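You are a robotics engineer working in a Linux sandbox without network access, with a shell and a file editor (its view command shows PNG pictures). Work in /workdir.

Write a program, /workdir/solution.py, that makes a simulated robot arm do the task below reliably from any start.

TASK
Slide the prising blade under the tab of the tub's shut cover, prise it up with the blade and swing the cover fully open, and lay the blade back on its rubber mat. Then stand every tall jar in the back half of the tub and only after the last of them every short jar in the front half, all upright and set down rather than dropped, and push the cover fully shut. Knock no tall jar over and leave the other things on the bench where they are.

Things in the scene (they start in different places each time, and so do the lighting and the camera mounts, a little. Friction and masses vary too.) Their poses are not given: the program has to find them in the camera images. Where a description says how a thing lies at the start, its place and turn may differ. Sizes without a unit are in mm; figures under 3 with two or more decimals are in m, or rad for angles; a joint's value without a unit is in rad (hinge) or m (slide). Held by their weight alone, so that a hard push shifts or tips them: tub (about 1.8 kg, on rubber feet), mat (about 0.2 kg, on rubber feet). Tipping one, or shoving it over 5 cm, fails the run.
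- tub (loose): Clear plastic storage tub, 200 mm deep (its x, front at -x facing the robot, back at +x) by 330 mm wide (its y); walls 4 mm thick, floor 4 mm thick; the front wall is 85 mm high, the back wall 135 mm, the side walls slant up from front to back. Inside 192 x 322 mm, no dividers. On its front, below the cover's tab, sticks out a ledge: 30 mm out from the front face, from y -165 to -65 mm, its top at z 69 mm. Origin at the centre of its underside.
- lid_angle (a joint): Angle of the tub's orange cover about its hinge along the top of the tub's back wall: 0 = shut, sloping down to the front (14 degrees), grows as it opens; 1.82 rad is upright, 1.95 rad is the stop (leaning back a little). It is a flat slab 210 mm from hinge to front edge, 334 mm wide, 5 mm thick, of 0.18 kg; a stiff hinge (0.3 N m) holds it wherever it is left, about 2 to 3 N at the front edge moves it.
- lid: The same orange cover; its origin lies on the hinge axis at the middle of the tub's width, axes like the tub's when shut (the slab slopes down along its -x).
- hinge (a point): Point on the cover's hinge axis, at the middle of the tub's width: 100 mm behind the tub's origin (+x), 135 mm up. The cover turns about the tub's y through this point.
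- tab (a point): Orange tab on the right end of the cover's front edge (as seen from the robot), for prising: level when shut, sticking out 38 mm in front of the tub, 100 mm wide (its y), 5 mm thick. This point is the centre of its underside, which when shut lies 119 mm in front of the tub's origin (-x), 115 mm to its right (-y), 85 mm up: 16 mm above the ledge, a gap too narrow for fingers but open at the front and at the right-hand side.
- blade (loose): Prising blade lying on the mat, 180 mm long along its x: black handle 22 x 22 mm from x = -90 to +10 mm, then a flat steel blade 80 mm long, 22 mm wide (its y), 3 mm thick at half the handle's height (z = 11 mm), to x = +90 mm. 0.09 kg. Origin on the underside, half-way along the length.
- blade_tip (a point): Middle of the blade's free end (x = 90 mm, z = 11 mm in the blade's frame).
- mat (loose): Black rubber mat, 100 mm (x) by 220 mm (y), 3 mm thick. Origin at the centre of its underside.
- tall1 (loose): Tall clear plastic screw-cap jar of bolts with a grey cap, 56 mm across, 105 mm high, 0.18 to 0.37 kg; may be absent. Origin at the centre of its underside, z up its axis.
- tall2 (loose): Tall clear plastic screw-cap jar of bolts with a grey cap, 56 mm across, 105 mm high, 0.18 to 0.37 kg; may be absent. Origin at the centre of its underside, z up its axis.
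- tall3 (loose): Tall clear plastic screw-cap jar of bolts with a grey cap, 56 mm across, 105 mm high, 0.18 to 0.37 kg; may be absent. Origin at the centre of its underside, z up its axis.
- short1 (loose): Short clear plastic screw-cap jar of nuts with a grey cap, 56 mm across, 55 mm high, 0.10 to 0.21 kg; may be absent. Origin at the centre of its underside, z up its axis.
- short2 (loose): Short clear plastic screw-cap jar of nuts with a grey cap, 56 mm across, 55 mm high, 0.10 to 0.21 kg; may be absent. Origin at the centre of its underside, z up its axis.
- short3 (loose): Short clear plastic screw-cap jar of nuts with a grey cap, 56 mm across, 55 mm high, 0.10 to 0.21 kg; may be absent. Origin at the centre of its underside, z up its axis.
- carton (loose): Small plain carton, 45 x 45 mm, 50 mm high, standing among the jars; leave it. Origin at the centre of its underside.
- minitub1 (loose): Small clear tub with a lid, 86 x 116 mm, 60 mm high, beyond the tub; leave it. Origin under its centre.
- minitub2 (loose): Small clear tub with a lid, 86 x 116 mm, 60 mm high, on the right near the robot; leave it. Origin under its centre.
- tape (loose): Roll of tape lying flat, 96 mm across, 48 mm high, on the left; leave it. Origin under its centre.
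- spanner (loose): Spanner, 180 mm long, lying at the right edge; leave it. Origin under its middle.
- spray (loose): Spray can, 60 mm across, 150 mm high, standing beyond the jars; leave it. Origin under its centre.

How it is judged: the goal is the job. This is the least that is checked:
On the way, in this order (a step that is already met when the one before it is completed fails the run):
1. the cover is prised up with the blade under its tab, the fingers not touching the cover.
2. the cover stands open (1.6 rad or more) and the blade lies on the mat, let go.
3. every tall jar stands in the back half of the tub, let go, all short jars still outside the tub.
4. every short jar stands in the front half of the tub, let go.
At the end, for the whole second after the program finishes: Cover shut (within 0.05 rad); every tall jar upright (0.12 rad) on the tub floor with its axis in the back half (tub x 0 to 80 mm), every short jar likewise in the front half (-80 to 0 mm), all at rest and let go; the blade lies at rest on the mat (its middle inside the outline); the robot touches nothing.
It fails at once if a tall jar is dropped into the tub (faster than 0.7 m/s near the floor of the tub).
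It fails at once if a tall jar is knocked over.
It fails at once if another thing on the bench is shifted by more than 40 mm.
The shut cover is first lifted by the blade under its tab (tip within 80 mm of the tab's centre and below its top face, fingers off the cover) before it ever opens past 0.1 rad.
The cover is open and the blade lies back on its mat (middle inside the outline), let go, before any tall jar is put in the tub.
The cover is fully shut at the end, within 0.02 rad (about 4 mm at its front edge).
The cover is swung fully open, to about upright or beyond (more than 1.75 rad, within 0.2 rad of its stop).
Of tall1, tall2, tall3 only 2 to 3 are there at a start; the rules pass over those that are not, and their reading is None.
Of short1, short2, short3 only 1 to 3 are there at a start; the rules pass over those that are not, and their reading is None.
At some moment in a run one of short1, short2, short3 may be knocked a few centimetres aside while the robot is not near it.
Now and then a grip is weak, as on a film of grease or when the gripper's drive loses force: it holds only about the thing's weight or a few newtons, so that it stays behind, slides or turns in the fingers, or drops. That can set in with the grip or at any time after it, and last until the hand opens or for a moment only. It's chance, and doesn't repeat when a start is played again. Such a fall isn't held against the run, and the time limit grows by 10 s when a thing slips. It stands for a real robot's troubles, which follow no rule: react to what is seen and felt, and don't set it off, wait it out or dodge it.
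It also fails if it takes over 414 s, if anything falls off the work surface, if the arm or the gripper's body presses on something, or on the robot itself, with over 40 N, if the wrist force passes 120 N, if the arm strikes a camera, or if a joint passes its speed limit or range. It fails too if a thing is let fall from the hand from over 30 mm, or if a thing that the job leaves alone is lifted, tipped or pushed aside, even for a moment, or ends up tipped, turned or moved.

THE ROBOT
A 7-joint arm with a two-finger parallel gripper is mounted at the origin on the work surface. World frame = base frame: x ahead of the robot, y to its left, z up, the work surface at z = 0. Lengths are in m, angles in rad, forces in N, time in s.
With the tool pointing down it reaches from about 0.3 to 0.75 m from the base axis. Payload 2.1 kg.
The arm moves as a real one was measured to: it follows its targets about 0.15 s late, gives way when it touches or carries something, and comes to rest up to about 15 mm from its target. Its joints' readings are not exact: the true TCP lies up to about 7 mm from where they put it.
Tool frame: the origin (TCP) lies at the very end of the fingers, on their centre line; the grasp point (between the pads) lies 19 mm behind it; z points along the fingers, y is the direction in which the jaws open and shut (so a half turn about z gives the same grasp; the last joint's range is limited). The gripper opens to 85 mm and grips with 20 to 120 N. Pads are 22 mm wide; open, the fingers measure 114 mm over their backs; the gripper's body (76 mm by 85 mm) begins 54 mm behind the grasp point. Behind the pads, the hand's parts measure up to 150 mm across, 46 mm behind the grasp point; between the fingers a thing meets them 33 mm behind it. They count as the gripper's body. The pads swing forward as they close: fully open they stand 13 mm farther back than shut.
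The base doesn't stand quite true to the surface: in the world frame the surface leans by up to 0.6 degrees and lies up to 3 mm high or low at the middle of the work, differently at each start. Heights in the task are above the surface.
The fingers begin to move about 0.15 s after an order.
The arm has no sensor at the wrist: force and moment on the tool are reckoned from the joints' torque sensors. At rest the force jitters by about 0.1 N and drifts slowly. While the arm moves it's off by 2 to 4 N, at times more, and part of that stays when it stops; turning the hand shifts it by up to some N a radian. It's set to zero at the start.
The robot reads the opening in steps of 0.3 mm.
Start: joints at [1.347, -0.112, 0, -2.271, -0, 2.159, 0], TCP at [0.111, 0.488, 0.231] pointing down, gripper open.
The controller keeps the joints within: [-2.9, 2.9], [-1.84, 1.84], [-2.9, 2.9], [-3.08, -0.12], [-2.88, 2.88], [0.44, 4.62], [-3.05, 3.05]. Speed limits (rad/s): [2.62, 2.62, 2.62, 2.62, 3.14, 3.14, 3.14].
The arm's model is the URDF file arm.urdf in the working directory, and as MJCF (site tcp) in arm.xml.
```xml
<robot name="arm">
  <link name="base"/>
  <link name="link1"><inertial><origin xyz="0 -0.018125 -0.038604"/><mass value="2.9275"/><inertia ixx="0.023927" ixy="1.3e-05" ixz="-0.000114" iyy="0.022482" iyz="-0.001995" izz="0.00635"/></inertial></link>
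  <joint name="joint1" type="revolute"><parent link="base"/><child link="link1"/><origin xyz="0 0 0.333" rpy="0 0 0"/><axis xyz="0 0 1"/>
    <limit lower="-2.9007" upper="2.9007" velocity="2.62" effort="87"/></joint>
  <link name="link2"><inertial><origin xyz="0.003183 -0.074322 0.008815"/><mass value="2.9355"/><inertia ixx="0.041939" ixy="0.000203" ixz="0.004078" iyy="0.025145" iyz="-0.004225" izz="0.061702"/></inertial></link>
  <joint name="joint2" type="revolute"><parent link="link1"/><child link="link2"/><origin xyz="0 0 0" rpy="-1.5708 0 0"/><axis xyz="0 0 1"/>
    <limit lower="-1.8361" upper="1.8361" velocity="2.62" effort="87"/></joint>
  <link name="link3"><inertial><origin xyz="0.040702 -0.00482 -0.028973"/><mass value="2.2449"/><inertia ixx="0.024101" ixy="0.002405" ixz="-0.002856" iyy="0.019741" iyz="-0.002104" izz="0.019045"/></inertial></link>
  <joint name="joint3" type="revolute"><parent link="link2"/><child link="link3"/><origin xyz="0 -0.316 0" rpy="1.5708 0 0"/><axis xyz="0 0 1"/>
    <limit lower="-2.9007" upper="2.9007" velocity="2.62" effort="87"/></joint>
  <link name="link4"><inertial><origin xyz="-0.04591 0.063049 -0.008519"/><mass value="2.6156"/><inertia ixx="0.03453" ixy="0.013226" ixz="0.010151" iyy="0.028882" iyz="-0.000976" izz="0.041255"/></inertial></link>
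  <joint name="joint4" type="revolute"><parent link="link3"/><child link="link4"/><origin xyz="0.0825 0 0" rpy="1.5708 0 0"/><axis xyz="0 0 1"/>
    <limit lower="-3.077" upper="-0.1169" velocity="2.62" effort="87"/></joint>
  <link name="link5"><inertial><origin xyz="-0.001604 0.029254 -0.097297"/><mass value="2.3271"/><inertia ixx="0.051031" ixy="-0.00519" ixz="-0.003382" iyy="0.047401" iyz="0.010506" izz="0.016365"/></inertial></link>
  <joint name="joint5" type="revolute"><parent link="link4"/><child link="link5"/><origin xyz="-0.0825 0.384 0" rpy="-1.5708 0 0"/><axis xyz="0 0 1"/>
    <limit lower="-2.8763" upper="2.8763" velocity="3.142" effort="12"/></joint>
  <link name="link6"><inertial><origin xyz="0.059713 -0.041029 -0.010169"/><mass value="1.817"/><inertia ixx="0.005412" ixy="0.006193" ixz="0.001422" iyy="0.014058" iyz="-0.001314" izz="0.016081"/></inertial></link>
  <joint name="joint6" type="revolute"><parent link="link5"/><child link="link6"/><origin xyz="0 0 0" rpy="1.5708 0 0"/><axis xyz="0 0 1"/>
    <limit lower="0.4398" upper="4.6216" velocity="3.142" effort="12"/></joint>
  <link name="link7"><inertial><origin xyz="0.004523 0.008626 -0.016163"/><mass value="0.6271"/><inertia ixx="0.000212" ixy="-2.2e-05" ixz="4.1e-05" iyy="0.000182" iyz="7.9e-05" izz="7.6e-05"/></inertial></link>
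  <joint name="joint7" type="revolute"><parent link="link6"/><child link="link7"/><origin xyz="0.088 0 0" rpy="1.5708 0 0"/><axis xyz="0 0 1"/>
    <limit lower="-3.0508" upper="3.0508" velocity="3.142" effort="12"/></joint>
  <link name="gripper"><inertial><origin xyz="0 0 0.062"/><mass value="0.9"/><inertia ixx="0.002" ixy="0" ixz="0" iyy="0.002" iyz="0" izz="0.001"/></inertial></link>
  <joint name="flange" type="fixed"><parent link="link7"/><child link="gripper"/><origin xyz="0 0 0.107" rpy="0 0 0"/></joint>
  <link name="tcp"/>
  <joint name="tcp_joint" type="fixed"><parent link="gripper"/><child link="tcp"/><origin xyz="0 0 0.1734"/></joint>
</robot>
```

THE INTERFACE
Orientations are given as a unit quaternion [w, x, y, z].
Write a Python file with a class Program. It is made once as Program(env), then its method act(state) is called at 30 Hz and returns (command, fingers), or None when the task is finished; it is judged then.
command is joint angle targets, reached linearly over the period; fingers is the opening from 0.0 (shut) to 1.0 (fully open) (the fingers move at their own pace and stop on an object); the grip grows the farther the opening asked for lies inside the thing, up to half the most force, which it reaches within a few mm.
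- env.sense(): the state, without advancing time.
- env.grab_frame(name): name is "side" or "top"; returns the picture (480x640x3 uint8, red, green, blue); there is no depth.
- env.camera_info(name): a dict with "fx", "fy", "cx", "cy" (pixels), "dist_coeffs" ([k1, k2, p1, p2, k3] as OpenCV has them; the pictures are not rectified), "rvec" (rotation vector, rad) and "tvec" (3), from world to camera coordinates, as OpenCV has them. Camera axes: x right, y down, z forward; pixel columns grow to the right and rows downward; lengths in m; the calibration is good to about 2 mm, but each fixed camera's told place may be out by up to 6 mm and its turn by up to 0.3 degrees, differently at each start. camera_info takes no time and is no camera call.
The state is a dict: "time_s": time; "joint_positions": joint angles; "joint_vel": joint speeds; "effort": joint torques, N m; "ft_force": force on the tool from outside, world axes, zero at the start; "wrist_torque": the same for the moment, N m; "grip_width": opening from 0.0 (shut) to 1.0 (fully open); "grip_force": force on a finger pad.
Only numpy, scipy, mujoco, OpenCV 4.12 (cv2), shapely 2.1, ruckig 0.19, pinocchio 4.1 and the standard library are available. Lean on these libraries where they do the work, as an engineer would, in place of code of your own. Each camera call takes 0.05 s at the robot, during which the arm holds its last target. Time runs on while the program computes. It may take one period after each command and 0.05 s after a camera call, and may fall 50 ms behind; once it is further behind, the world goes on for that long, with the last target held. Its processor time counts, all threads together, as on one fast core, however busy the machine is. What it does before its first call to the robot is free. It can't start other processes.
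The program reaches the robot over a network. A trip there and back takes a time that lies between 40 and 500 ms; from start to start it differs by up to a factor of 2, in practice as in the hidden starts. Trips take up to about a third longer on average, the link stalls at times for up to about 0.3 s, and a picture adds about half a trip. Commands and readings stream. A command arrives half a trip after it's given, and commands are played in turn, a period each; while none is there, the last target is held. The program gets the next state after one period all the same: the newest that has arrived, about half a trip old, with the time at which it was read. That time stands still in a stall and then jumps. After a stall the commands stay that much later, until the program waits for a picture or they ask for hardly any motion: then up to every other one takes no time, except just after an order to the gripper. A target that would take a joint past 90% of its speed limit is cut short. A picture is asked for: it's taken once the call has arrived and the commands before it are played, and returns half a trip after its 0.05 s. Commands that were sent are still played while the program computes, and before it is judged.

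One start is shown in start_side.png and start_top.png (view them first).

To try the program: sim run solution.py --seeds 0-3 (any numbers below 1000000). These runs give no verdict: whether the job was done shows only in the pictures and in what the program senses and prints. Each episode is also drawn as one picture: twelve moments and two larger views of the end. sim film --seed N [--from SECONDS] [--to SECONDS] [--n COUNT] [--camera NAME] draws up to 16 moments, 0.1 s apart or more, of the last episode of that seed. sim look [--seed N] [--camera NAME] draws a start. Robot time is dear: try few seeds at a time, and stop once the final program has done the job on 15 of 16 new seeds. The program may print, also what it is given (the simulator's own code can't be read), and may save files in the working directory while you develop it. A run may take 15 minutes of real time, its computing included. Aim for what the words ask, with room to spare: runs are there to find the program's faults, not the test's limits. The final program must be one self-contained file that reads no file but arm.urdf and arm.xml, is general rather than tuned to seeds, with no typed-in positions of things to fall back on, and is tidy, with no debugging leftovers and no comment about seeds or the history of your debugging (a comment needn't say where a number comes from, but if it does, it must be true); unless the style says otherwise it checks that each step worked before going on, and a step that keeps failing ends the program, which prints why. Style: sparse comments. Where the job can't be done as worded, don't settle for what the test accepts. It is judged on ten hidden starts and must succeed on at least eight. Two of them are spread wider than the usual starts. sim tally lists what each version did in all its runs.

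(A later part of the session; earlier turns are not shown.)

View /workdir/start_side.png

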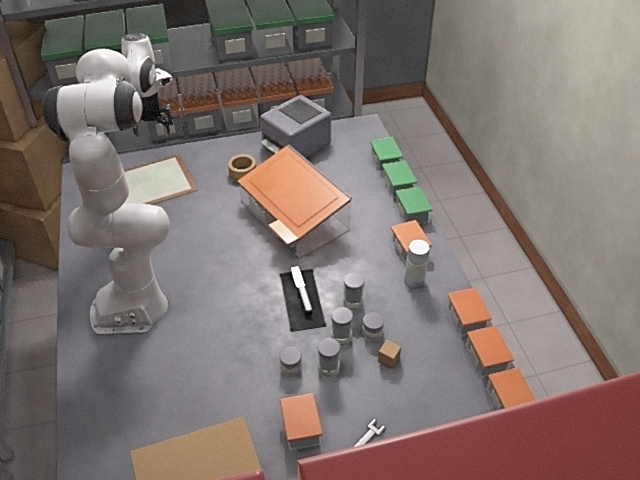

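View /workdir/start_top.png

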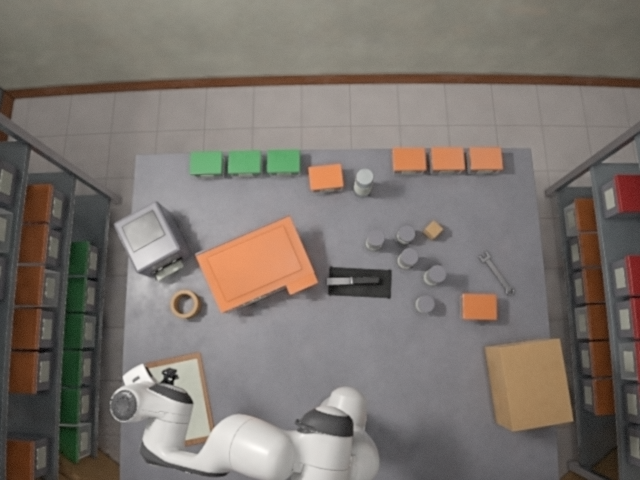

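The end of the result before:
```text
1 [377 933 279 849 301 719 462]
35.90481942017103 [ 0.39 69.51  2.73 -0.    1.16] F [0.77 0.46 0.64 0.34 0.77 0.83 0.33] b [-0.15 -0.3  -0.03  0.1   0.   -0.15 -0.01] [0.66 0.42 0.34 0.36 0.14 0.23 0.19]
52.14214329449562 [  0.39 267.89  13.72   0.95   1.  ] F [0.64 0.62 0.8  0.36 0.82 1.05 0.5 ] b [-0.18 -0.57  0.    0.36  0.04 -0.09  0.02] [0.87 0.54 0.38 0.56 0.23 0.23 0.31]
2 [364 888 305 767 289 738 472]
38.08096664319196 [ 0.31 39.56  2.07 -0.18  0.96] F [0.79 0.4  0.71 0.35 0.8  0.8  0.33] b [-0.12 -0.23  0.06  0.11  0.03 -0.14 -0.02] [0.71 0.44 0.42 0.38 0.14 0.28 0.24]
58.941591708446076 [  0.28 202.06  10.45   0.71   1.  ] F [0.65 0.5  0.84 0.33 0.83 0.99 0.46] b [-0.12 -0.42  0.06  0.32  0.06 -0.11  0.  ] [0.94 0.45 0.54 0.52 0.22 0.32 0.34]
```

```bash
cd /workdir; sed -i 's|W=(abs(Vs)>.006)/(1+(abs(Vs).max(1,keepdims=True)/.15))|W=(abs(Vs)>.005)*1.*(maximum_filter1d(abs(Vs).max(1),25)<.13)[:,None]|; s/import uniform_filter1d/import uniform_filter1d,maximum_filter1d/' dev/id3.py; python dev/id3.py; cat > dev/plot.py <<'E'
import cv2,numpy as np
def plot(rows,f='/tmp/T.png',W=1700,H=230):
    out=[]
    for name,series in rows:
        im=np.full((H,W,3),255,np.uint8);lo=min(y.min() for x,y in series);hi=max(y.max() for x,y in series)+1e-9
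        x0=min(x.min() for x,y in series);x1=max(x.max() for x,y in series)
        if lo<0<hi:y0=int(H-5-(0-lo)/(hi-lo)*(H-10));cv2.line(im,(0,y0),(W,y0),(200,200,200))
        for (x,y),c in zip(series,[(0,0,220),(0,150,0),(220,0,0),(0,0,0),(200,0,200),(0,160,220),(150,150,0)]):
            cv2.polylines(im,[np.c_[(x-x0)/(x1-x0)*(W-1),H-5-(y-lo)/(hi-lo)*(H-10)].astype(np.int32)],False,c,1,cv2.LINE_AA)
        for tt in np.arange(np.ceil(x0),x1,max(1,round((x1-x0)/25))):cv2.putText(im,'%d'%tt,(int((tt-x0)/(x1-x0)*W),H-3),0,.35,(0,0,0))
        cv2.putText(im,'%s %.3g..%.3g'%(name,lo,hi),(5,15),0,.5,(0,0,0));im[-1]=0;out.append(im)
    cv2.imwrite(f,np.vstack(out))
E
cat > dev/p3.py <<'E'
import sys;sys.path.insert(0,'dev')
from a_motion import *
import pickle
from plot import plot
log,ims,info=pickle.load(open('data/e2_1.pkl','rb'));log=log[1460:1800]
t=np.array([l[0]['time_s'] for l in log]);Q=np.array([l[0]['joint_positions'] for l in log]);C=np.array([l[2] for l in log]);R=np.array([l[1] for l in log])
tc=np.arange(len(t))/30;tc+=np.percentile(t-tc,80)+.3
k=Kinematics();T=np.array([k.stiffness(q)@(np.array([np.interp(x,tc,c) for c in C.T])-q) for x,q in zip(t,Q)])
rows=[]
for j in (0,1,3,5):
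    r=np.interp(t,tc,R[:,j]);rows+=[(f'j{j+1} err',[(t,Q[:,j]-r),(tc,C[:,j]-R[:,j])]),('tau, v*20',[(t,T[:,j]),(t,np.clip(20*np.array([l[0]['joint_vel'][j] for l in log]),-1,1))])]
plot(rows,H=190)
E
python dev/p3.py
```

View /tmp/T.png

```text
1 [201 511 160 456  99 310 245]
15.522459423615713 [ 0.34 74.55  4.76 -0.25  1.61] F [0.72 0.47 0.57 0.37 0.77 0.86 0.35] b [-0.09 -0.32 -0.08  0.1   0.02 -0.15  0.01] [0.26 0.22 0.21 0.18 0.05 0.15 0.07]
25.931246839837105 [  0.36 353.14  14.98   1.     1.  ] F [0.63 0.77 0.82 0.51 0.82 1.06 0.51] b [-0.11 -0.65  0.01  0.44  0.05 -0.06  0.03] [0.4  0.39 0.25 0.29 0.06 0.13 0.04]
2 [202 479 180 416 129 329 277]
15.244366741989605 [  0.27 104.5    5.    -0.19   1.49] F [0.7  0.5  0.6  0.41 0.8  0.85 0.36] b [-0.1  -0.38 -0.05  0.15  0.04 -0.16 -0.  ] [0.27 0.22 0.22 0.2  0.06 0.13 0.05]
24.275437591699735 [  0.27 399.81  14.97   1.     1.  ] F [0.67 0.8  0.75 0.57 0.84 1.05 0.51] b [-0.1  -0.76 -0.01  0.5   0.06 -0.07  0.02] [0.39 0.43 0.29 0.37 0.06 0.11 0.03]
```

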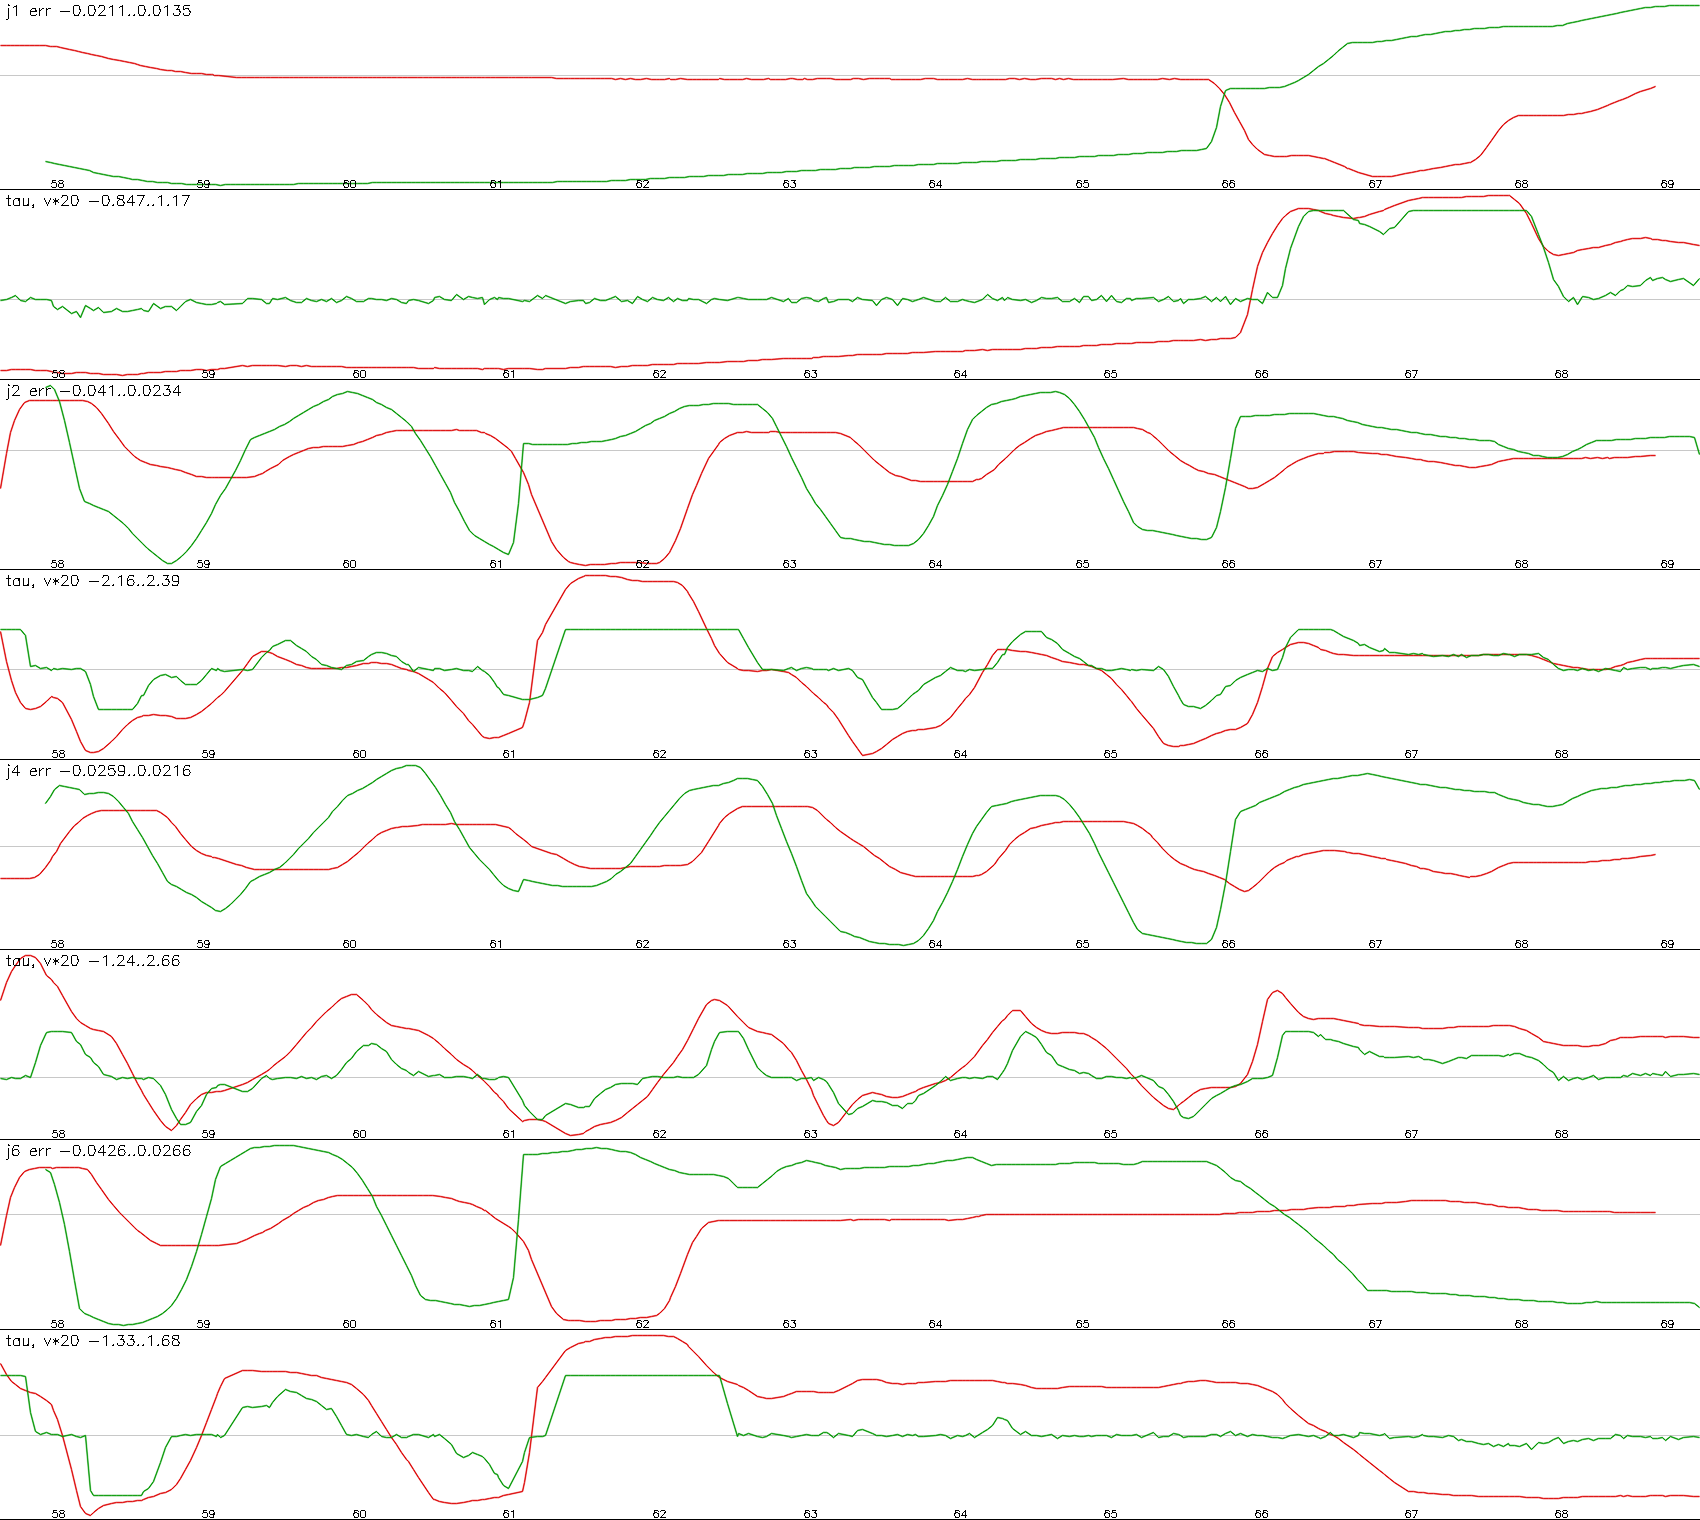

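```bash
cd /workdir; cat > dev/plant.py <<'E'
import sys;sys.path.insert(0,'dev')
import a_motion as A
from a_motion import *
from multiprocessing import Pool
def trial(a):
    ff,gain,dl,db,lat,fs=a
    A.JOINT_FRICTION=np.array([.65,.72,.8,.52,.83,1.05,.5])*ff
    m=mujoco.MjModel.from_xml_path('arm.xml');m.opt.gravity[:]=0;m.opt.timestep=1/300;m.opt.integrator=3
    m.dof_frictionloss[:]=np.array([.65,.72,.8,.52,.83,1.05,.5])*fs;m.dof_damping[:]=[4,6,5,5,3,2,1];m.dof_solimp[:,:2]=.999;m.dof_solref[:,0]=.007
    d=mujoco.MjData(m);d.qpos[:]=[1.347,-.112,0,-2.271,0,2.159,0];b=np.array([-.1,-.7,0,.47,.05,-.07,.02])
    S=lambda:{'joint_positions':d.qpos.copy(),'joint_vel':d.qvel.copy(),'ft_force':np.zeros(3)}
    class R(Robot):
        def command(self):
            self.trail.append(self.ref);trail=np.array(self.trail)
            step=0
            if np.ptp(trail,axis=0).max()<.15:
                errors=trail-self.q;error=errors[np.argmin((errors**2).sum(1))]
                error-=np.clip(error,-db,db);step=gain*DT*error;self.trim=self.trim+step
            self.sliding=np.clip(self.sliding+(self.ref-self.aim)/.002+step/dl,-1,1);self.aim=self.ref
            return self.ref+self.trim+np.linalg.solve(self.kin.stiffness(self.ref),A.JOINT_FRICTION*self.sliding),1
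    r=R(S());r.trail=deque(r.trail,maxlen=24);out=[];ts=[]
    def err():return r.tcp-r.hand[:3]
    def run():
        rng=np.random.default_rng(0)
        for i in range(8):
            rr=rng.uniform(.35,.7);az=rng.uniform(-.8,.5);p=np.array([rr*np.cos(az),rr*np.sin(az),.14]);y=az+rng.uniform(-1,1);t=.2*(rr>.42)
            yield from r.swing(pose((*p[:2],.26),y,t));yield from r.line(pose(p,y,t));n0=N[0];yield from r.settle(.002,3);ts.append((N[0]-n0)/30)
            e0=np.linalg.norm(err());mx=[0]
            def w():mx[0]=max(mx[0],np.linalg.norm(err()[:2]))
            yield from r.line(r.hand-[0,0,.05,0,0],.04,w);yield from r.wait(.6);e1=np.linalg.norm(err());yield from r.wait(2);e2=np.linalg.norm(err())
            mz=[0]
            def w():mz[0]=max(mz[0],abs(err()[2]))
            yield from r.line(r.hand+[.03,.03,0,0,0],.02,w);yield from r.line(raised(r.hand,.26))
            out.append([e0,mx[0],e1,e2,mz[0]])
    N=[0];qs=deque([S()]*lat);J=np.zeros((6,7));last=d.qpos.copy();mujoco.mj_forward(m,d)
    for _ in run():
        N[0]+=1;c=r.command()[0]
        for k in range(10):
            mujoco.mj_jacBody(m,d,J[:3],J[3:],8);e=last+(c-last)*(k+1)/10-d.qpos
            d.qfrc_applied[:]=JOINT_STIFFNESS*e+J.T@(FLANGE_STIFFNESS*(J@e)-np.array([37,37,37,2,2,2])*(J@d.qvel))-b;mujoco.mj_step(m,d)
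        last=c;qs.append(S());r.observe(qs.popleft())
    o=np.array(out)*1e3;return a,np.mean(ts).round(2),o.mean(0).round(1),o.max(0).round(1)
if __name__=='__main__':
    L=[(ff,g,dl,db,lat,fs) for ff,g,dl,db in[(.85,1.3,.002,.0005),(.85,.8,.002,.0005),(.85,.8,.005,.0005),(.85,1.1,.01,.0005),(.95,.8,.005,.0005),(.95,1.1,.015,.0005),(.95,.8,.015,.0005),(.95,1,1,.0005),(.7,1,.004,.0005)] for lat,fs in[(7,1),(12,1),(10,.85),(10,1.2)]]
    for x in Pool(4).imap(trial,L):print(*x)
E
OMP_NUM_THREADS=1 python dev/plant.py
```

```text
(0.85, 1.3, 0.002, 0.0005, 7, 1) 1.45 [1.9 1.4 0.9 0.9 1.6] [2.  1.9 1.7 1.2 2.7]
(0.85, 1.3, 0.002, 0.0005, 12, 1) 2.0 [1.9 1.7 1.2 0.9 1.3] [1.9 2.  2.  1.7 2.4]
(0.85, 1.3, 0.002, 0.0005, 10, 0.85) 2.13 [1.3 1.3 2.4 1.3 1.4] [2.  1.7 3.1 2.1 2.5]
(0.85, 1.3, 0.002, 0.0005, 10, 1.2) 1.6 [1.7 1.1 1.6 1.  1.5] [2.  1.6 2.3 1.3 2.7]
(0.85, 0.8, 0.002, 0.0005, 7, 1) 1.06 [1.6 1.5 1.  0.7 1.8] [2.  2.  1.3 1.5 2.5]
(0.85, 0.8, 0.002, 0.0005, 12, 1) 1.38 [1.6 1.5 1.2 0.8 1.8] [2.  2.1 1.8 1.7 2.3]
(0.85, 0.8, 0.002, 0.0005, 10, 0.85) 1.88 [1.8 1.4 1.6 1.2 1.7] [2.  2.  2.3 2.1 2.5]
(0.85, 0.8, 0.002, 0.0005, 10, 1.2) 1.57 [1.6 1.1 1.2 1.1 1.7] [2.  1.7 1.9 1.7 2.3]
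(0.85, 0.8, 0.005, 0.0005, 7, 1) 1.36 [1.8 1.5 1.  0.9 1.7] [2.  2.1 1.9 1.5 2.2]
(0.85, 0.8, 0.005, 0.0005, 12, 1) 1.71 [1.8 1.7 1.2 1.  1.7] [2.  2.5 2.  1.5 2.3]
(0.85, 0.8, 0.005, 0.0005, 10, 0.85) 2.05 [1.9 1.6 1.  0.7 2.3] [2.6 2.5 2.1 1.8 2.9]
(0.85, 0.8, 0.005, 0.0005, 10, 1.2) 1.52 [1.7 1.3 1.7 1.4 1.5] [2.  1.8 2.7 1.7 1.8]
(0.85, 1.1, 0.01, 0.0005, 7, 1) 1.5 [1.8 1.6 1.2 1.1 1.2] [2.  2.8 1.8 1.4 1.5]
(0.85, 1.1, 0.01, 0.0005, 12, 1) 1.66 [1.8 1.9 1.4 1.2 1.2] [2.  2.7 1.9 1.7 1.7]
(0.85, 1.1, 0.01, 0.0005, 10, 0.85) 2.42 [2.2 2.2 1.6 1.3 2.1] [3.2 3.4 2.7 2.5 3.6]
(0.85, 1.1, 0.01, 0.0005, 10, 1.2) 1.41 [1.9 1.5 2.  1.  0.8] [2.  2.1 2.6 1.6 1.2]
(0.95, 0.8, 0.005, 0.0005, 7, 1) 1.49 [1.9 1.6 0.8 0.7 2. ] [2.  2.2 1.2 1.4 2.4]
(0.95, 0.8, 0.005, 0.0005, 12, 1) 2.2 [1.9 1.8 1.2 0.9 2.1] [2.  2.5 1.5 1.6 2.6]
(0.95, 0.8, 0.005, 0.0005, 10, 0.85) 3.22 [1.8 1.9 3.  1.5 2.4] [2.7 2.4 3.5 2.4 3.7]
(0.95, 0.8, 0.005, 0.0005, 10, 1.2) 1.54 [1.7 1.5 1.5 1.3 1.6] [2.  2.2 2.4 1.6 2.1]
(0.95, 1.1, 0.015, 0.0005, 7, 1) 2.01 [1.9 2.5 2.1 1.1 1.2] [2.  4.7 4.2 1.7 1.9]
(0.95, 1.1, 0.015, 0.0005, 12, 1) 2.36 [1.8 2.7 2.  1.3 1.1] [2.  4.4 3.3 1.8 1.7]
(0.95, 1.1, 0.015, 0.0005, 10, 0.85) 3.3 [2.6 3.1 2.7 1.3 3.1] [3.5 3.8 5.1 2.4 4.2]
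(0.95, 1.1, 0.015, 0.0005, 10, 1.2) 1.5 [1.8 1.5 2.  0.9 0.8] [1.9 2.4 2.6 1.3 0.9]
(0.95, 0.8, 0.015, 0.0005, 7, 1) 2.31 [2.  2.1 1.7 1.4 1.5] [2.1 3.3 2.7 1.8 1.8]
(0.95, 0.8, 0.015, 0.0005, 12, 1) 2.39 [2.1 2.  1.8 1.6 1.6] [2.8 3.2 2.5 2.1 1.8]
(0.95, 0.8, 0.015, 0.0005, 10, 0.85) 2.66 [1.5 2.3 1.8 1.7 1.8] [2.  3.5 2.6 2.1 2.5]
(0.95, 0.8, 0.015, 0.0005, 10, 1.2) 1.76 [1.9 1.3 2.1 1.4 1.3] [2.  1.6 2.7 1.6 1.4]
(0.95, 1, 1, 0.0005, 7, 1) 2.58 [2.2 3.1 3.5 1.  1.1] [2.6 5.4 5.7 1.1 1.2]
(0.95, 1, 1, 0.0005, 12, 1) 2.63 [2.3 3.  3.1 1.  0.9] [2.7 5.5 4.9 1.6 1.4]
(0.95, 1, 1, 0.0005, 10, 0.85) 2.97 [2.5 5.6 4.5 1.1 1.1] [3.4 7.5 6.1 1.7 1.5]
(0.95, 1, 1, 0.0005, 10, 1.2) 1.81 [1.9 1.4 2.9 0.8 0.8] [2.  2.2 3.1 1.1 1. ]
(0.7, 1, 0.004, 0.0005, 7, 1) 1.14 [1.5 1.3 1.2 1.  1.5] [2.  1.9 2.3 1.3 2.1]
(0.7, 1, 0.004, 0.0005, 12, 1) 1.63 [1.7 1.3 1.2 1.1 1.6] [2.  1.9 2.2 1.5 2.9]
(0.7, 1, 0.004, 0.0005, 10, 0.85) 1.59 [1.9 1.5 1.  0.8 1.8] [2.  2.1 1.6 1.3 2.5]
(0.7, 1, 0.004, 0.0005, 10, 1.2) 1.55 [1.6 1.3 1.4 1.2 1.4] [2.  1.8 2.3 1.6 3.5]
```

```bash
cd /workdir; python - <<'E'
s=open('dev/a_motion.py').read()
s=s.replace("[0.45, 0.9, 0.6, 0.8, 0.55, 0.8, 0.36]","[0.5, 0.56, 0.62, 0.4, 0.65, 0.82, 0.39]").replace("1.3 * DT * error","0.85 * DT * error").replace("(aim - self.aim) / 0.002","(aim - self.aim) / 0.003").replace("maxlen=20","maxlen=24").replace("tolerance=0.0015","tolerance=0.002").replace("8 * tolerance","6 * tolerance")
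open('dev/a_motion.py','w').write(s)
E
cat > dev/b_vision.py <<'E'


def box(x, y, z):
    return np.array([[a, b, c] for a in x for b in y for c in z])


def placed(points, frame):
    """Points of a thing standing at frame = (x, y, z, yaw), in the world."""
    c, s = np.cos(frame[3]), np.sin(frame[3])
    return np.asarray(points) @ np.array([[c, s, 0], [-s, c, 0], [0, 0, 1]]) + frame[:3]


def local(points, frame):
    return placed(np.asarray(points) - frame[:3], np.array([0, 0, 0, -frame[3]]))


def swung(points, angle):
    """Points of the shut cover, in the tub's frame, once the cover is opened by angle."""
    return Rotation.from_euler("y", angle).apply(np.asarray(points) - HINGE) + HINGE


def cover_parts(tub, angle):
    slab = swung(box([-0.21, 0], [-0.167, 0.167], [0, 0.005]) + HINGE, angle - COVER_SLOPE)
    tab = swung(box([-0.138, -0.1], [-0.165, -0.065], [0.085, 0.09]), angle)
    return [placed(slab, tub), placed(tab, tub)]


def sample(image, pixels):
    return map_coordinates(image, [pixels[..., 1], pixels[..., 0]], order=1, mode="nearest")


class Camera:
    def __init__(self, info):
        self.matrix = np.array([[info["fx"], 0, info["cx"]], [0, info["fy"], info["cy"]], [0, 0, 1]])
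        self.maps = cv2.initUndistortRectifyMap(self.matrix, np.array(info["dist_coeffs"]), None, self.matrix,
                                                (640, 480), cv2.CV_32FC1)
        self.told_rotation = Rotation.from_rotvec(info["rvec"]).as_matrix()
        self.told_centre = -self.told_rotation.T @ info["tvec"]
        self.correct(np.zeros(6))

    def correct(self, change):
        self.centre = self.told_centre + change[:3]
        self.rotation = cv2.Rodrigues(change[3:])[0] @ self.told_rotation

    def project(self, points):
        h = (points - self.centre) @ (self.matrix @ self.rotation).T
        return h[..., :2] / h[..., 2:]

    def slide(self, point, z):
        """The point at height z that is seen in line with the given one."""
        return self.centre + (point - self.centre) * (z - self.centre[2]) / (point[2] - self.centre[2])

    def outline(self, parts):
        hulls = [shapely.multipoints(self.project(part)).convex_hull for part in parts]
        whole = shapely.union_all(hulls)
        if whole.geom_type != "Polygon":
            whole = whole.convex_hull
        return shapely.geometry.polygon.orient(shapely.Polygon(whole.exterior))


class View:
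    """An undistorted picture and its feature channels."""

    def __init__(self, camera, frames):
        self.camera = camera
        mean = np.mean(frames, axis=0, dtype=np.float32)
        self.rgb = cv2.remap(mean, *camera.maps, cv2.INTER_CUBIC, borderMode=cv2.BORDER_REPLICATE).clip(0)

    @cached_property
    def grey(self):
        return self.rgb.mean(axis=2)

    @cached_property
    def orange(self):
        return (self.rgb[..., 0] - self.rgb[..., 2]) / (self.rgb[..., 0] + 15)

    @cached_property
    def colour(self):
        return np.ptp(self.rgb, axis=2) / (self.rgb.max(axis=2) + 15)

    def plan(self, image, z, cell):
        """The image redrawn on the level plane at height z: columns along x, rows along y."""
        c = self.camera
        warp = c.matrix @ c.rotation @ np.c_[np.eye(3)[:, :2] * cell, np.r_[BENCH[0], z] - c.centre]
        size = tuple(int(n) for n in (BENCH[1] - BENCH[0]) / cell)
        return cv2.warpPerspective(image, warp, size, flags=cv2.INTER_CUBIC | cv2.WARP_INVERSE_MAP,
                                   borderMode=cv2.BORDER_REPLICATE)


def rim(outline, spacing):
    """Points along an outline with their outward normals, leaving out the corners."""
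    corners = np.array(outline.exterior.coords)
    points, normals = [], []
    for a, b in zip(corners, corners[1:]):
        length = np.linalg.norm(b - a)
        if length > 2.5:
            along = (b - a) / length
            for s in np.linspace(0, length, int(length / spacing) + 3)[1:-1]:
                points.append(a + s * along)
                normals.append([along[1], -along[0]])
    return np.array(points), np.array(normals)


def find_edges(image, points, normals, reach, contrast):
    """Where the image falls most steeply along each normal, for those where it clearly does."""
    steps = np.arange(-reach, reach + 0.1, 0.25)
    probes = points[:, None] + steps[:, None] * normals[:, None]
    fall = sample(image, probes - normals[:, None]) - sample(image, probes + normals[:, None])
    peak = fall.max(axis=1)
    near = np.abs(steps - steps[fall.argmax(axis=1), None]) < 1.6
    weights = np.maximum(fall - 0.5 * peak[:, None], 0) * near + 1e-9
    shift = weights @ steps / weights.sum(axis=1)
    return (points + shift[:, None] * normals)[peak > contrast]


def outside(outline, pixels):
    distance = shapely.distance(outline.exterior, shapely.points(pixels))
    return np.where(shapely.contains_xy(outline, *pixels.T), -distance, distance)


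def fit_outline(images, parts, guess, spread, contrast, reaches=(5, 2.5)):
    """Fit parts(parameters) to the edges of a bright shape in [(camera, image)]; also the share of edge found."""
    x = np.array(guess, float)
    for reach in reaches:
        rims = [rim(camera.outline(parts(x)), 4) for camera, _ in images]
        edges = [find_edges(image, *r, reach, contrast) for (_, image), r in zip(images, rims)]

        def misfit(v):
            shape = parts(v)
            return np.concatenate([outside(camera.outline(shape), e) for (camera, _), e in zip(images, edges)])

        x = least_squares(lambda v: np.r_[misfit(v), (v - guess) / spread], x, loss="soft_l1", f_scale=0.5,
                          x_scale=spread, ftol=1e-4, max_nfev=15).x
    return x, np.sum(np.abs(misfit(x)) < 1) / sum(len(r[0]) for r in rims)


def best_match(image, cell, yaws, patches):
    """The (x, y, yaw) with the greatest weighted sum of the image's means over [(shape, weight)]."""
    half = int(max(shapely.hausdorff_distance(shapely.Point(0, 0), shape) for shape, _ in patches) / cell) + 1
    y, x = np.mgrid[-half:half + 1, -half:half + 1] * cell
    kernel = np.zeros(x.shape, np.float32)
    for shape, weight in patches:
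        inside = shapely.contains_xy(shape, x, y)
        kernel += weight * inside / inside.sum()
    found = []
    for yaw in yaws:
        turned = cv2.warpAffine(kernel, cv2.getRotationMatrix2D((half, half), -np.degrees(yaw), 1), kernel.shape)
        _, score, _, at = cv2.minMaxLoc(cv2.filter2D(image, -1, turned, borderType=cv2.BORDER_CONSTANT))
        found.append((score, *(BENCH[0] + cell * np.array(at)), yaw))
    return max(found)


def find_tub(top, side):
    shape = shapely.box(-0.104, -0.167, 0.1, 0.167) | shapely.box(-0.138, -0.165, -0.1, -0.065)
    mask = (top.plan(top.orange, 0.11, 0.005) > 0.25).astype(np.float32)
    score, x, y, yaw = best_match(mask, 0.005, np.arange(-1.2, 1.4, 0.05), [(shape, 1), (shape.buffer(0.02) - shape, -1)])
    if score < 0.5:
        raise Failure("the tub is not to be seen")
    images = [(view.camera, view.orange) for view in (top, side)]
    return fit_outline(images, lambda v: cover_parts(v, 0), [x, y, 0, yaw], [0.02, 0.02, 0.004, 0.1], 0.08)[0]


def find_mat(top, near=None):
    shape = shapely.box(-0.05, -0.11, 0.05, 0.11)
    level = np.median(top.plan(top.grey, 0, 0.02))
    dark = -top.grey / level
    mask = (top.plan(dark, 0, 0.004) > -0.55).astype(np.float32)
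    score, x, y, yaw = best_match(mask, 0.004, np.arange(0, np.pi, 0.07), [(shape, 1), (shape.buffer(0.02) - shape, -1)])
    if score < 0.4:
        raise Failure("the mat is not to be seen")
    sheet = box([-0.05, 0.05], [-0.11, 0.11], [0, 0.003])
    return fit_outline([(top.camera, dark)], lambda v: [placed(sheet, v)], [x, y, 0, yaw], [0.02, 0.02, 1e-4, 0.1], 0.15)[0]


def find_fingertips(view, tcp, rotation):
    """Pixel of the shut fingers' TCP, from the dark outline near where the readings put it, and its contrast."""
    camera = view.camera
    points, normals = rim(camera.outline([tcp + FINGERTIPS @ rotation.T]), 0.7)
    along = camera.project(tcp + 0.01 * rotation[:, 2]) - camera.project(tcp)
    keep = normals @ along > -0.3 * np.linalg.norm(along)
    points, normals = points[keep], normals[keep]
    image = cv2.GaussianBlur(view.rgb[..., 0], (0, 0), 0.6)
    shift = np.zeros(2)
    for steps in (np.arange(-8, 8.1, 0.5), np.arange(-0.5, 0.51, 0.1)):
        shifts = shift + np.stack(np.meshgrid(steps, steps), axis=-1).reshape(-1, 2)
        out, inn = (sample(image, shifts[:, None] + points + side * normals) for side in (1, -1))
        contrast = (out - inn) / (sample(image, shifts[:, None] + points + 2 * normals) + 10)
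        scores = np.tanh(contrast / 0.5).mean(axis=1)
        shift = shifts[scores.argmax()]
    return camera.project(tcp) + shift, scores.max()


def calibrate(kin, cameras, sightings):
    """Correct the cameras and the joints' offsets to fit [(camera, joints, pixel)]; returns each miss in pixels."""
    spread = np.r_[np.tile([0.0035] * 3 + [0.003] * 3, len(cameras)), [0.003] * 7]

    def misses(x):
        for camera, change in zip(cameras, x[:-7].reshape(-1, 6)):
            camera.correct(change)
        kin.offset = x[-7:]
        return np.array([camera.project(kin.fk(q)[0]) - pixel for camera, q, pixel in sightings])

    def residuals(x):
        miss = misses(x).ravel() / 0.4
        return np.r_[miss / (1 + (miss / 2) ** 2) ** 0.3, x / spread]

    return np.linalg.norm(misses(least_squares(residuals, 0 * spread, x_scale=spread).x), axis=1)
E
cat > dev/consts.py <<'E'

BENCH = np.array([[0.1, -0.75], [0.95, 0.7]])
HINGE = np.array([0.1, 0.0, 0.135])
COVER_SLOPE = np.arctan2(0.05, 0.2)
E
cat > dev/mk.sh <<'E'
cd /workdir; (cat dev/a_motion.py dev/consts.py dev/b_vision.py; echo; echo 'FINGERTIPS=box([-.011,.011],[-.009,.009],[-.025,0])') > dev/lib.py
E
sh dev/mk.sh; cat > dev/c1.py <<'E'
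import sys;sys.path.insert(0,'dev')
import lib
from lib import *
import pickle
np.set_printoptions(precision=1,suppress=True,linewidth=170)
D=[]
for s in (1,2):
  log,ims,info=pickle.load(open(f'data/e2_{s}.pkl','rb'));cams={n:Camera(info[n]) for n in info}
  D.append((cams,[(st['joint_positions'],{n:View(cams[n],[im[n]]) for n in im}) for st,im in ims],Kinematics()))
def run(show=0):
  sc={'top':[],'side':[]};ms=[];T=[];out=[]
  for cams,L,k in D:
    for c in cams.values():c.correct(np.zeros(6))
    k.offset=np.zeros(7);S=[];ss=[]
    for q,v in L[1:]:
        p,R=k.fk(q)
        for n in v:
            if n=='top' and abs(R[2,2])>.8:continue
            px,s=find_fingertips(v[n],p,R);sc[n].append(s);S.append((cams[n],q,px));ss.append(s)
            if show:
                u=cams[n].project(p+lib.FINGERTIPS@R.T)+px-cams[n].project(p);m=u.mean(0);M=np.array([[7,0,140-7*m[0]],[0,7,140-7*m[1]]])
                w=np.clip(255*(np.maximum(cv2.warpAffine(v[n].rgb,M,(280,280),flags=cv2.INTER_CUBIC),0)/255)**.7,0,255).astype(np.uint8)
                cv2.polylines(w,[cv2.convexHull((u*7+M[:,2]).astype(np.int32))],True,(0,255,0));cv2.putText(w,'%.2f'%s,(5,20),0,.7,(255,255,0),2);T.append(w)
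    m=calibrate(k,list(cams.values()),S);ms+=list(m)
    tub=find_tub(L[0][1]['top'],L[0][1]['side']);out.append(np.r_[tub,k.fk(L[-1][0])[0][2]]*1e3)
    if show:print(m,k.offset*1e3)
  if show:cv2.imwrite('/tmp/T.png',np.vstack([np.hstack(T[i:i+6]) for i in range(0,36,6)])[...,::-1])
  return np.mean(sc['top']).round(3),np.mean(sc['side']).round(3),np.median(ms).round(2),out
for a in (.009,.010,.011):
  for b in (.007,.008,.009,.01,.012):
    lib.FINGERTIPS=box([-a,a],[-b,b],[-.025,0]);print(a,b,*run())
lib.FINGERTIPS=box([-.01,.01],[-.009,.009],[-.025,0]);run(1)
E
python dev/c1.py
```

View /tmp/T.png

```text
0.009 0.007 0.38 0.638 1.32 [array([494.6, 249.2,  -7.5, 475.9,   2.3]), array([509.1, 239.3,   6. , 270.8,  -0.1])]
0.009 0.008 0.398 0.631 1.19 [array([495.4, 250.9, -12.6, 475.9,   2.3]), array([505.7, 242. ,   3.4, 277.6,  -1.1])]
0.009 0.009 0.425 0.636 1.27 [array([493.1, 249.1, -12.4, 475.4,   1. ]), array([507.7, 242.4,   2.6, 275.8,  -0.8])]
0.009 0.01 0.456 0.639 1.41 [array([493.2, 250.3, -16.2, 476. ,   0.6]), array([508.2, 242.5,   2.3, 275.8,  -0.6])]
0.009 0.012 0.507 0.633 1.21 [array([493.9, 249.7, -16.8, 476.1,   0.6]), array([507.5, 245.1,   2. , 274.2,  -0.9])]
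0.01 0.007 0.37 0.632 1.42 [array([494.5, 250.5, -13.4, 476.7,   1.5]), array([504.5, 240.5,   5.5, 275.1,  -1.5])]
0.01 0.008 0.384 0.62 1.1 [array([494.8, 251.1,  -9.9, 476. ,   1.8]), array([505.8, 241.8,   2.6, 277.6,  -1.4])]
0.01 0.009 0.412 0.623 1.26 [array([492.3, 249.6, -14.3, 476.2,   0.1]), array([507.2, 241.4,   1.7, 277.9,  -1.1])]
0.01 0.01 0.443 0.626 1.32 [array([492.8, 250.7, -14.8, 476.5,   0. ]), array([508.1, 245.3,   0.6, 273.1,  -1.1])]
0.01 0.012 0.491 0.611 0.8 [array([493.3, 249. , -12.3, 476.6,   0. ]), array([507.9, 244.6,   1.3, 273.6,  -0.8])]
0.011 0.007 0.356 0.619 1.53 [array([492.9, 249.4, -10.1, 476.6,   0.3]), array([505. , 239.9,   5.4, 275. ,  -1.3])]
0.011 0.008 0.373 0.603 1.13 [array([492.3, 246.1,  -5.2, 475.9,   0.8]), array([506.4, 241.7,   2.7, 278.1,  -1.2])]
0.011 0.009 0.4 0.605 1.18 [array([492.3, 249.8, -11.5, 476.1,  -0.1]), array([507.1, 242.1,   0.5, 278. ,  -1.3])]
0.011 0.01 0.43 0.605 1.38 [array([492.9, 249.5, -11.6, 476.2,  -0. ]), array([507.9, 245.2,   0.8, 273.1,  -1.1])]
0.011 0.012 0.473 0.582 1.12 [array([493.9, 250.5, -18.4, 476.1,   0.1]), array([508.9, 243.8,  -2.3, 272.4,  -0.7])]
[ 8.1  0.1  1.7 10.7  1.5  1.3  1.5  0.6  1.7  2.5  2.1  0.4  2.1  1.   0.9  0.8  1.1  6.7] [ 0.4  4.4  0.1 -3.2  7.3  0.5 -0. ]
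[11.2  0.1  0.9  0.6  0.7  0.7  0.2 10.6  1.   0.7  5.1  0.2  3.5 12.   1.6  1.6  1.2  1.1] [-3.1  1.4 -3.5 -1.5  5.2  0.1  0. ]
```

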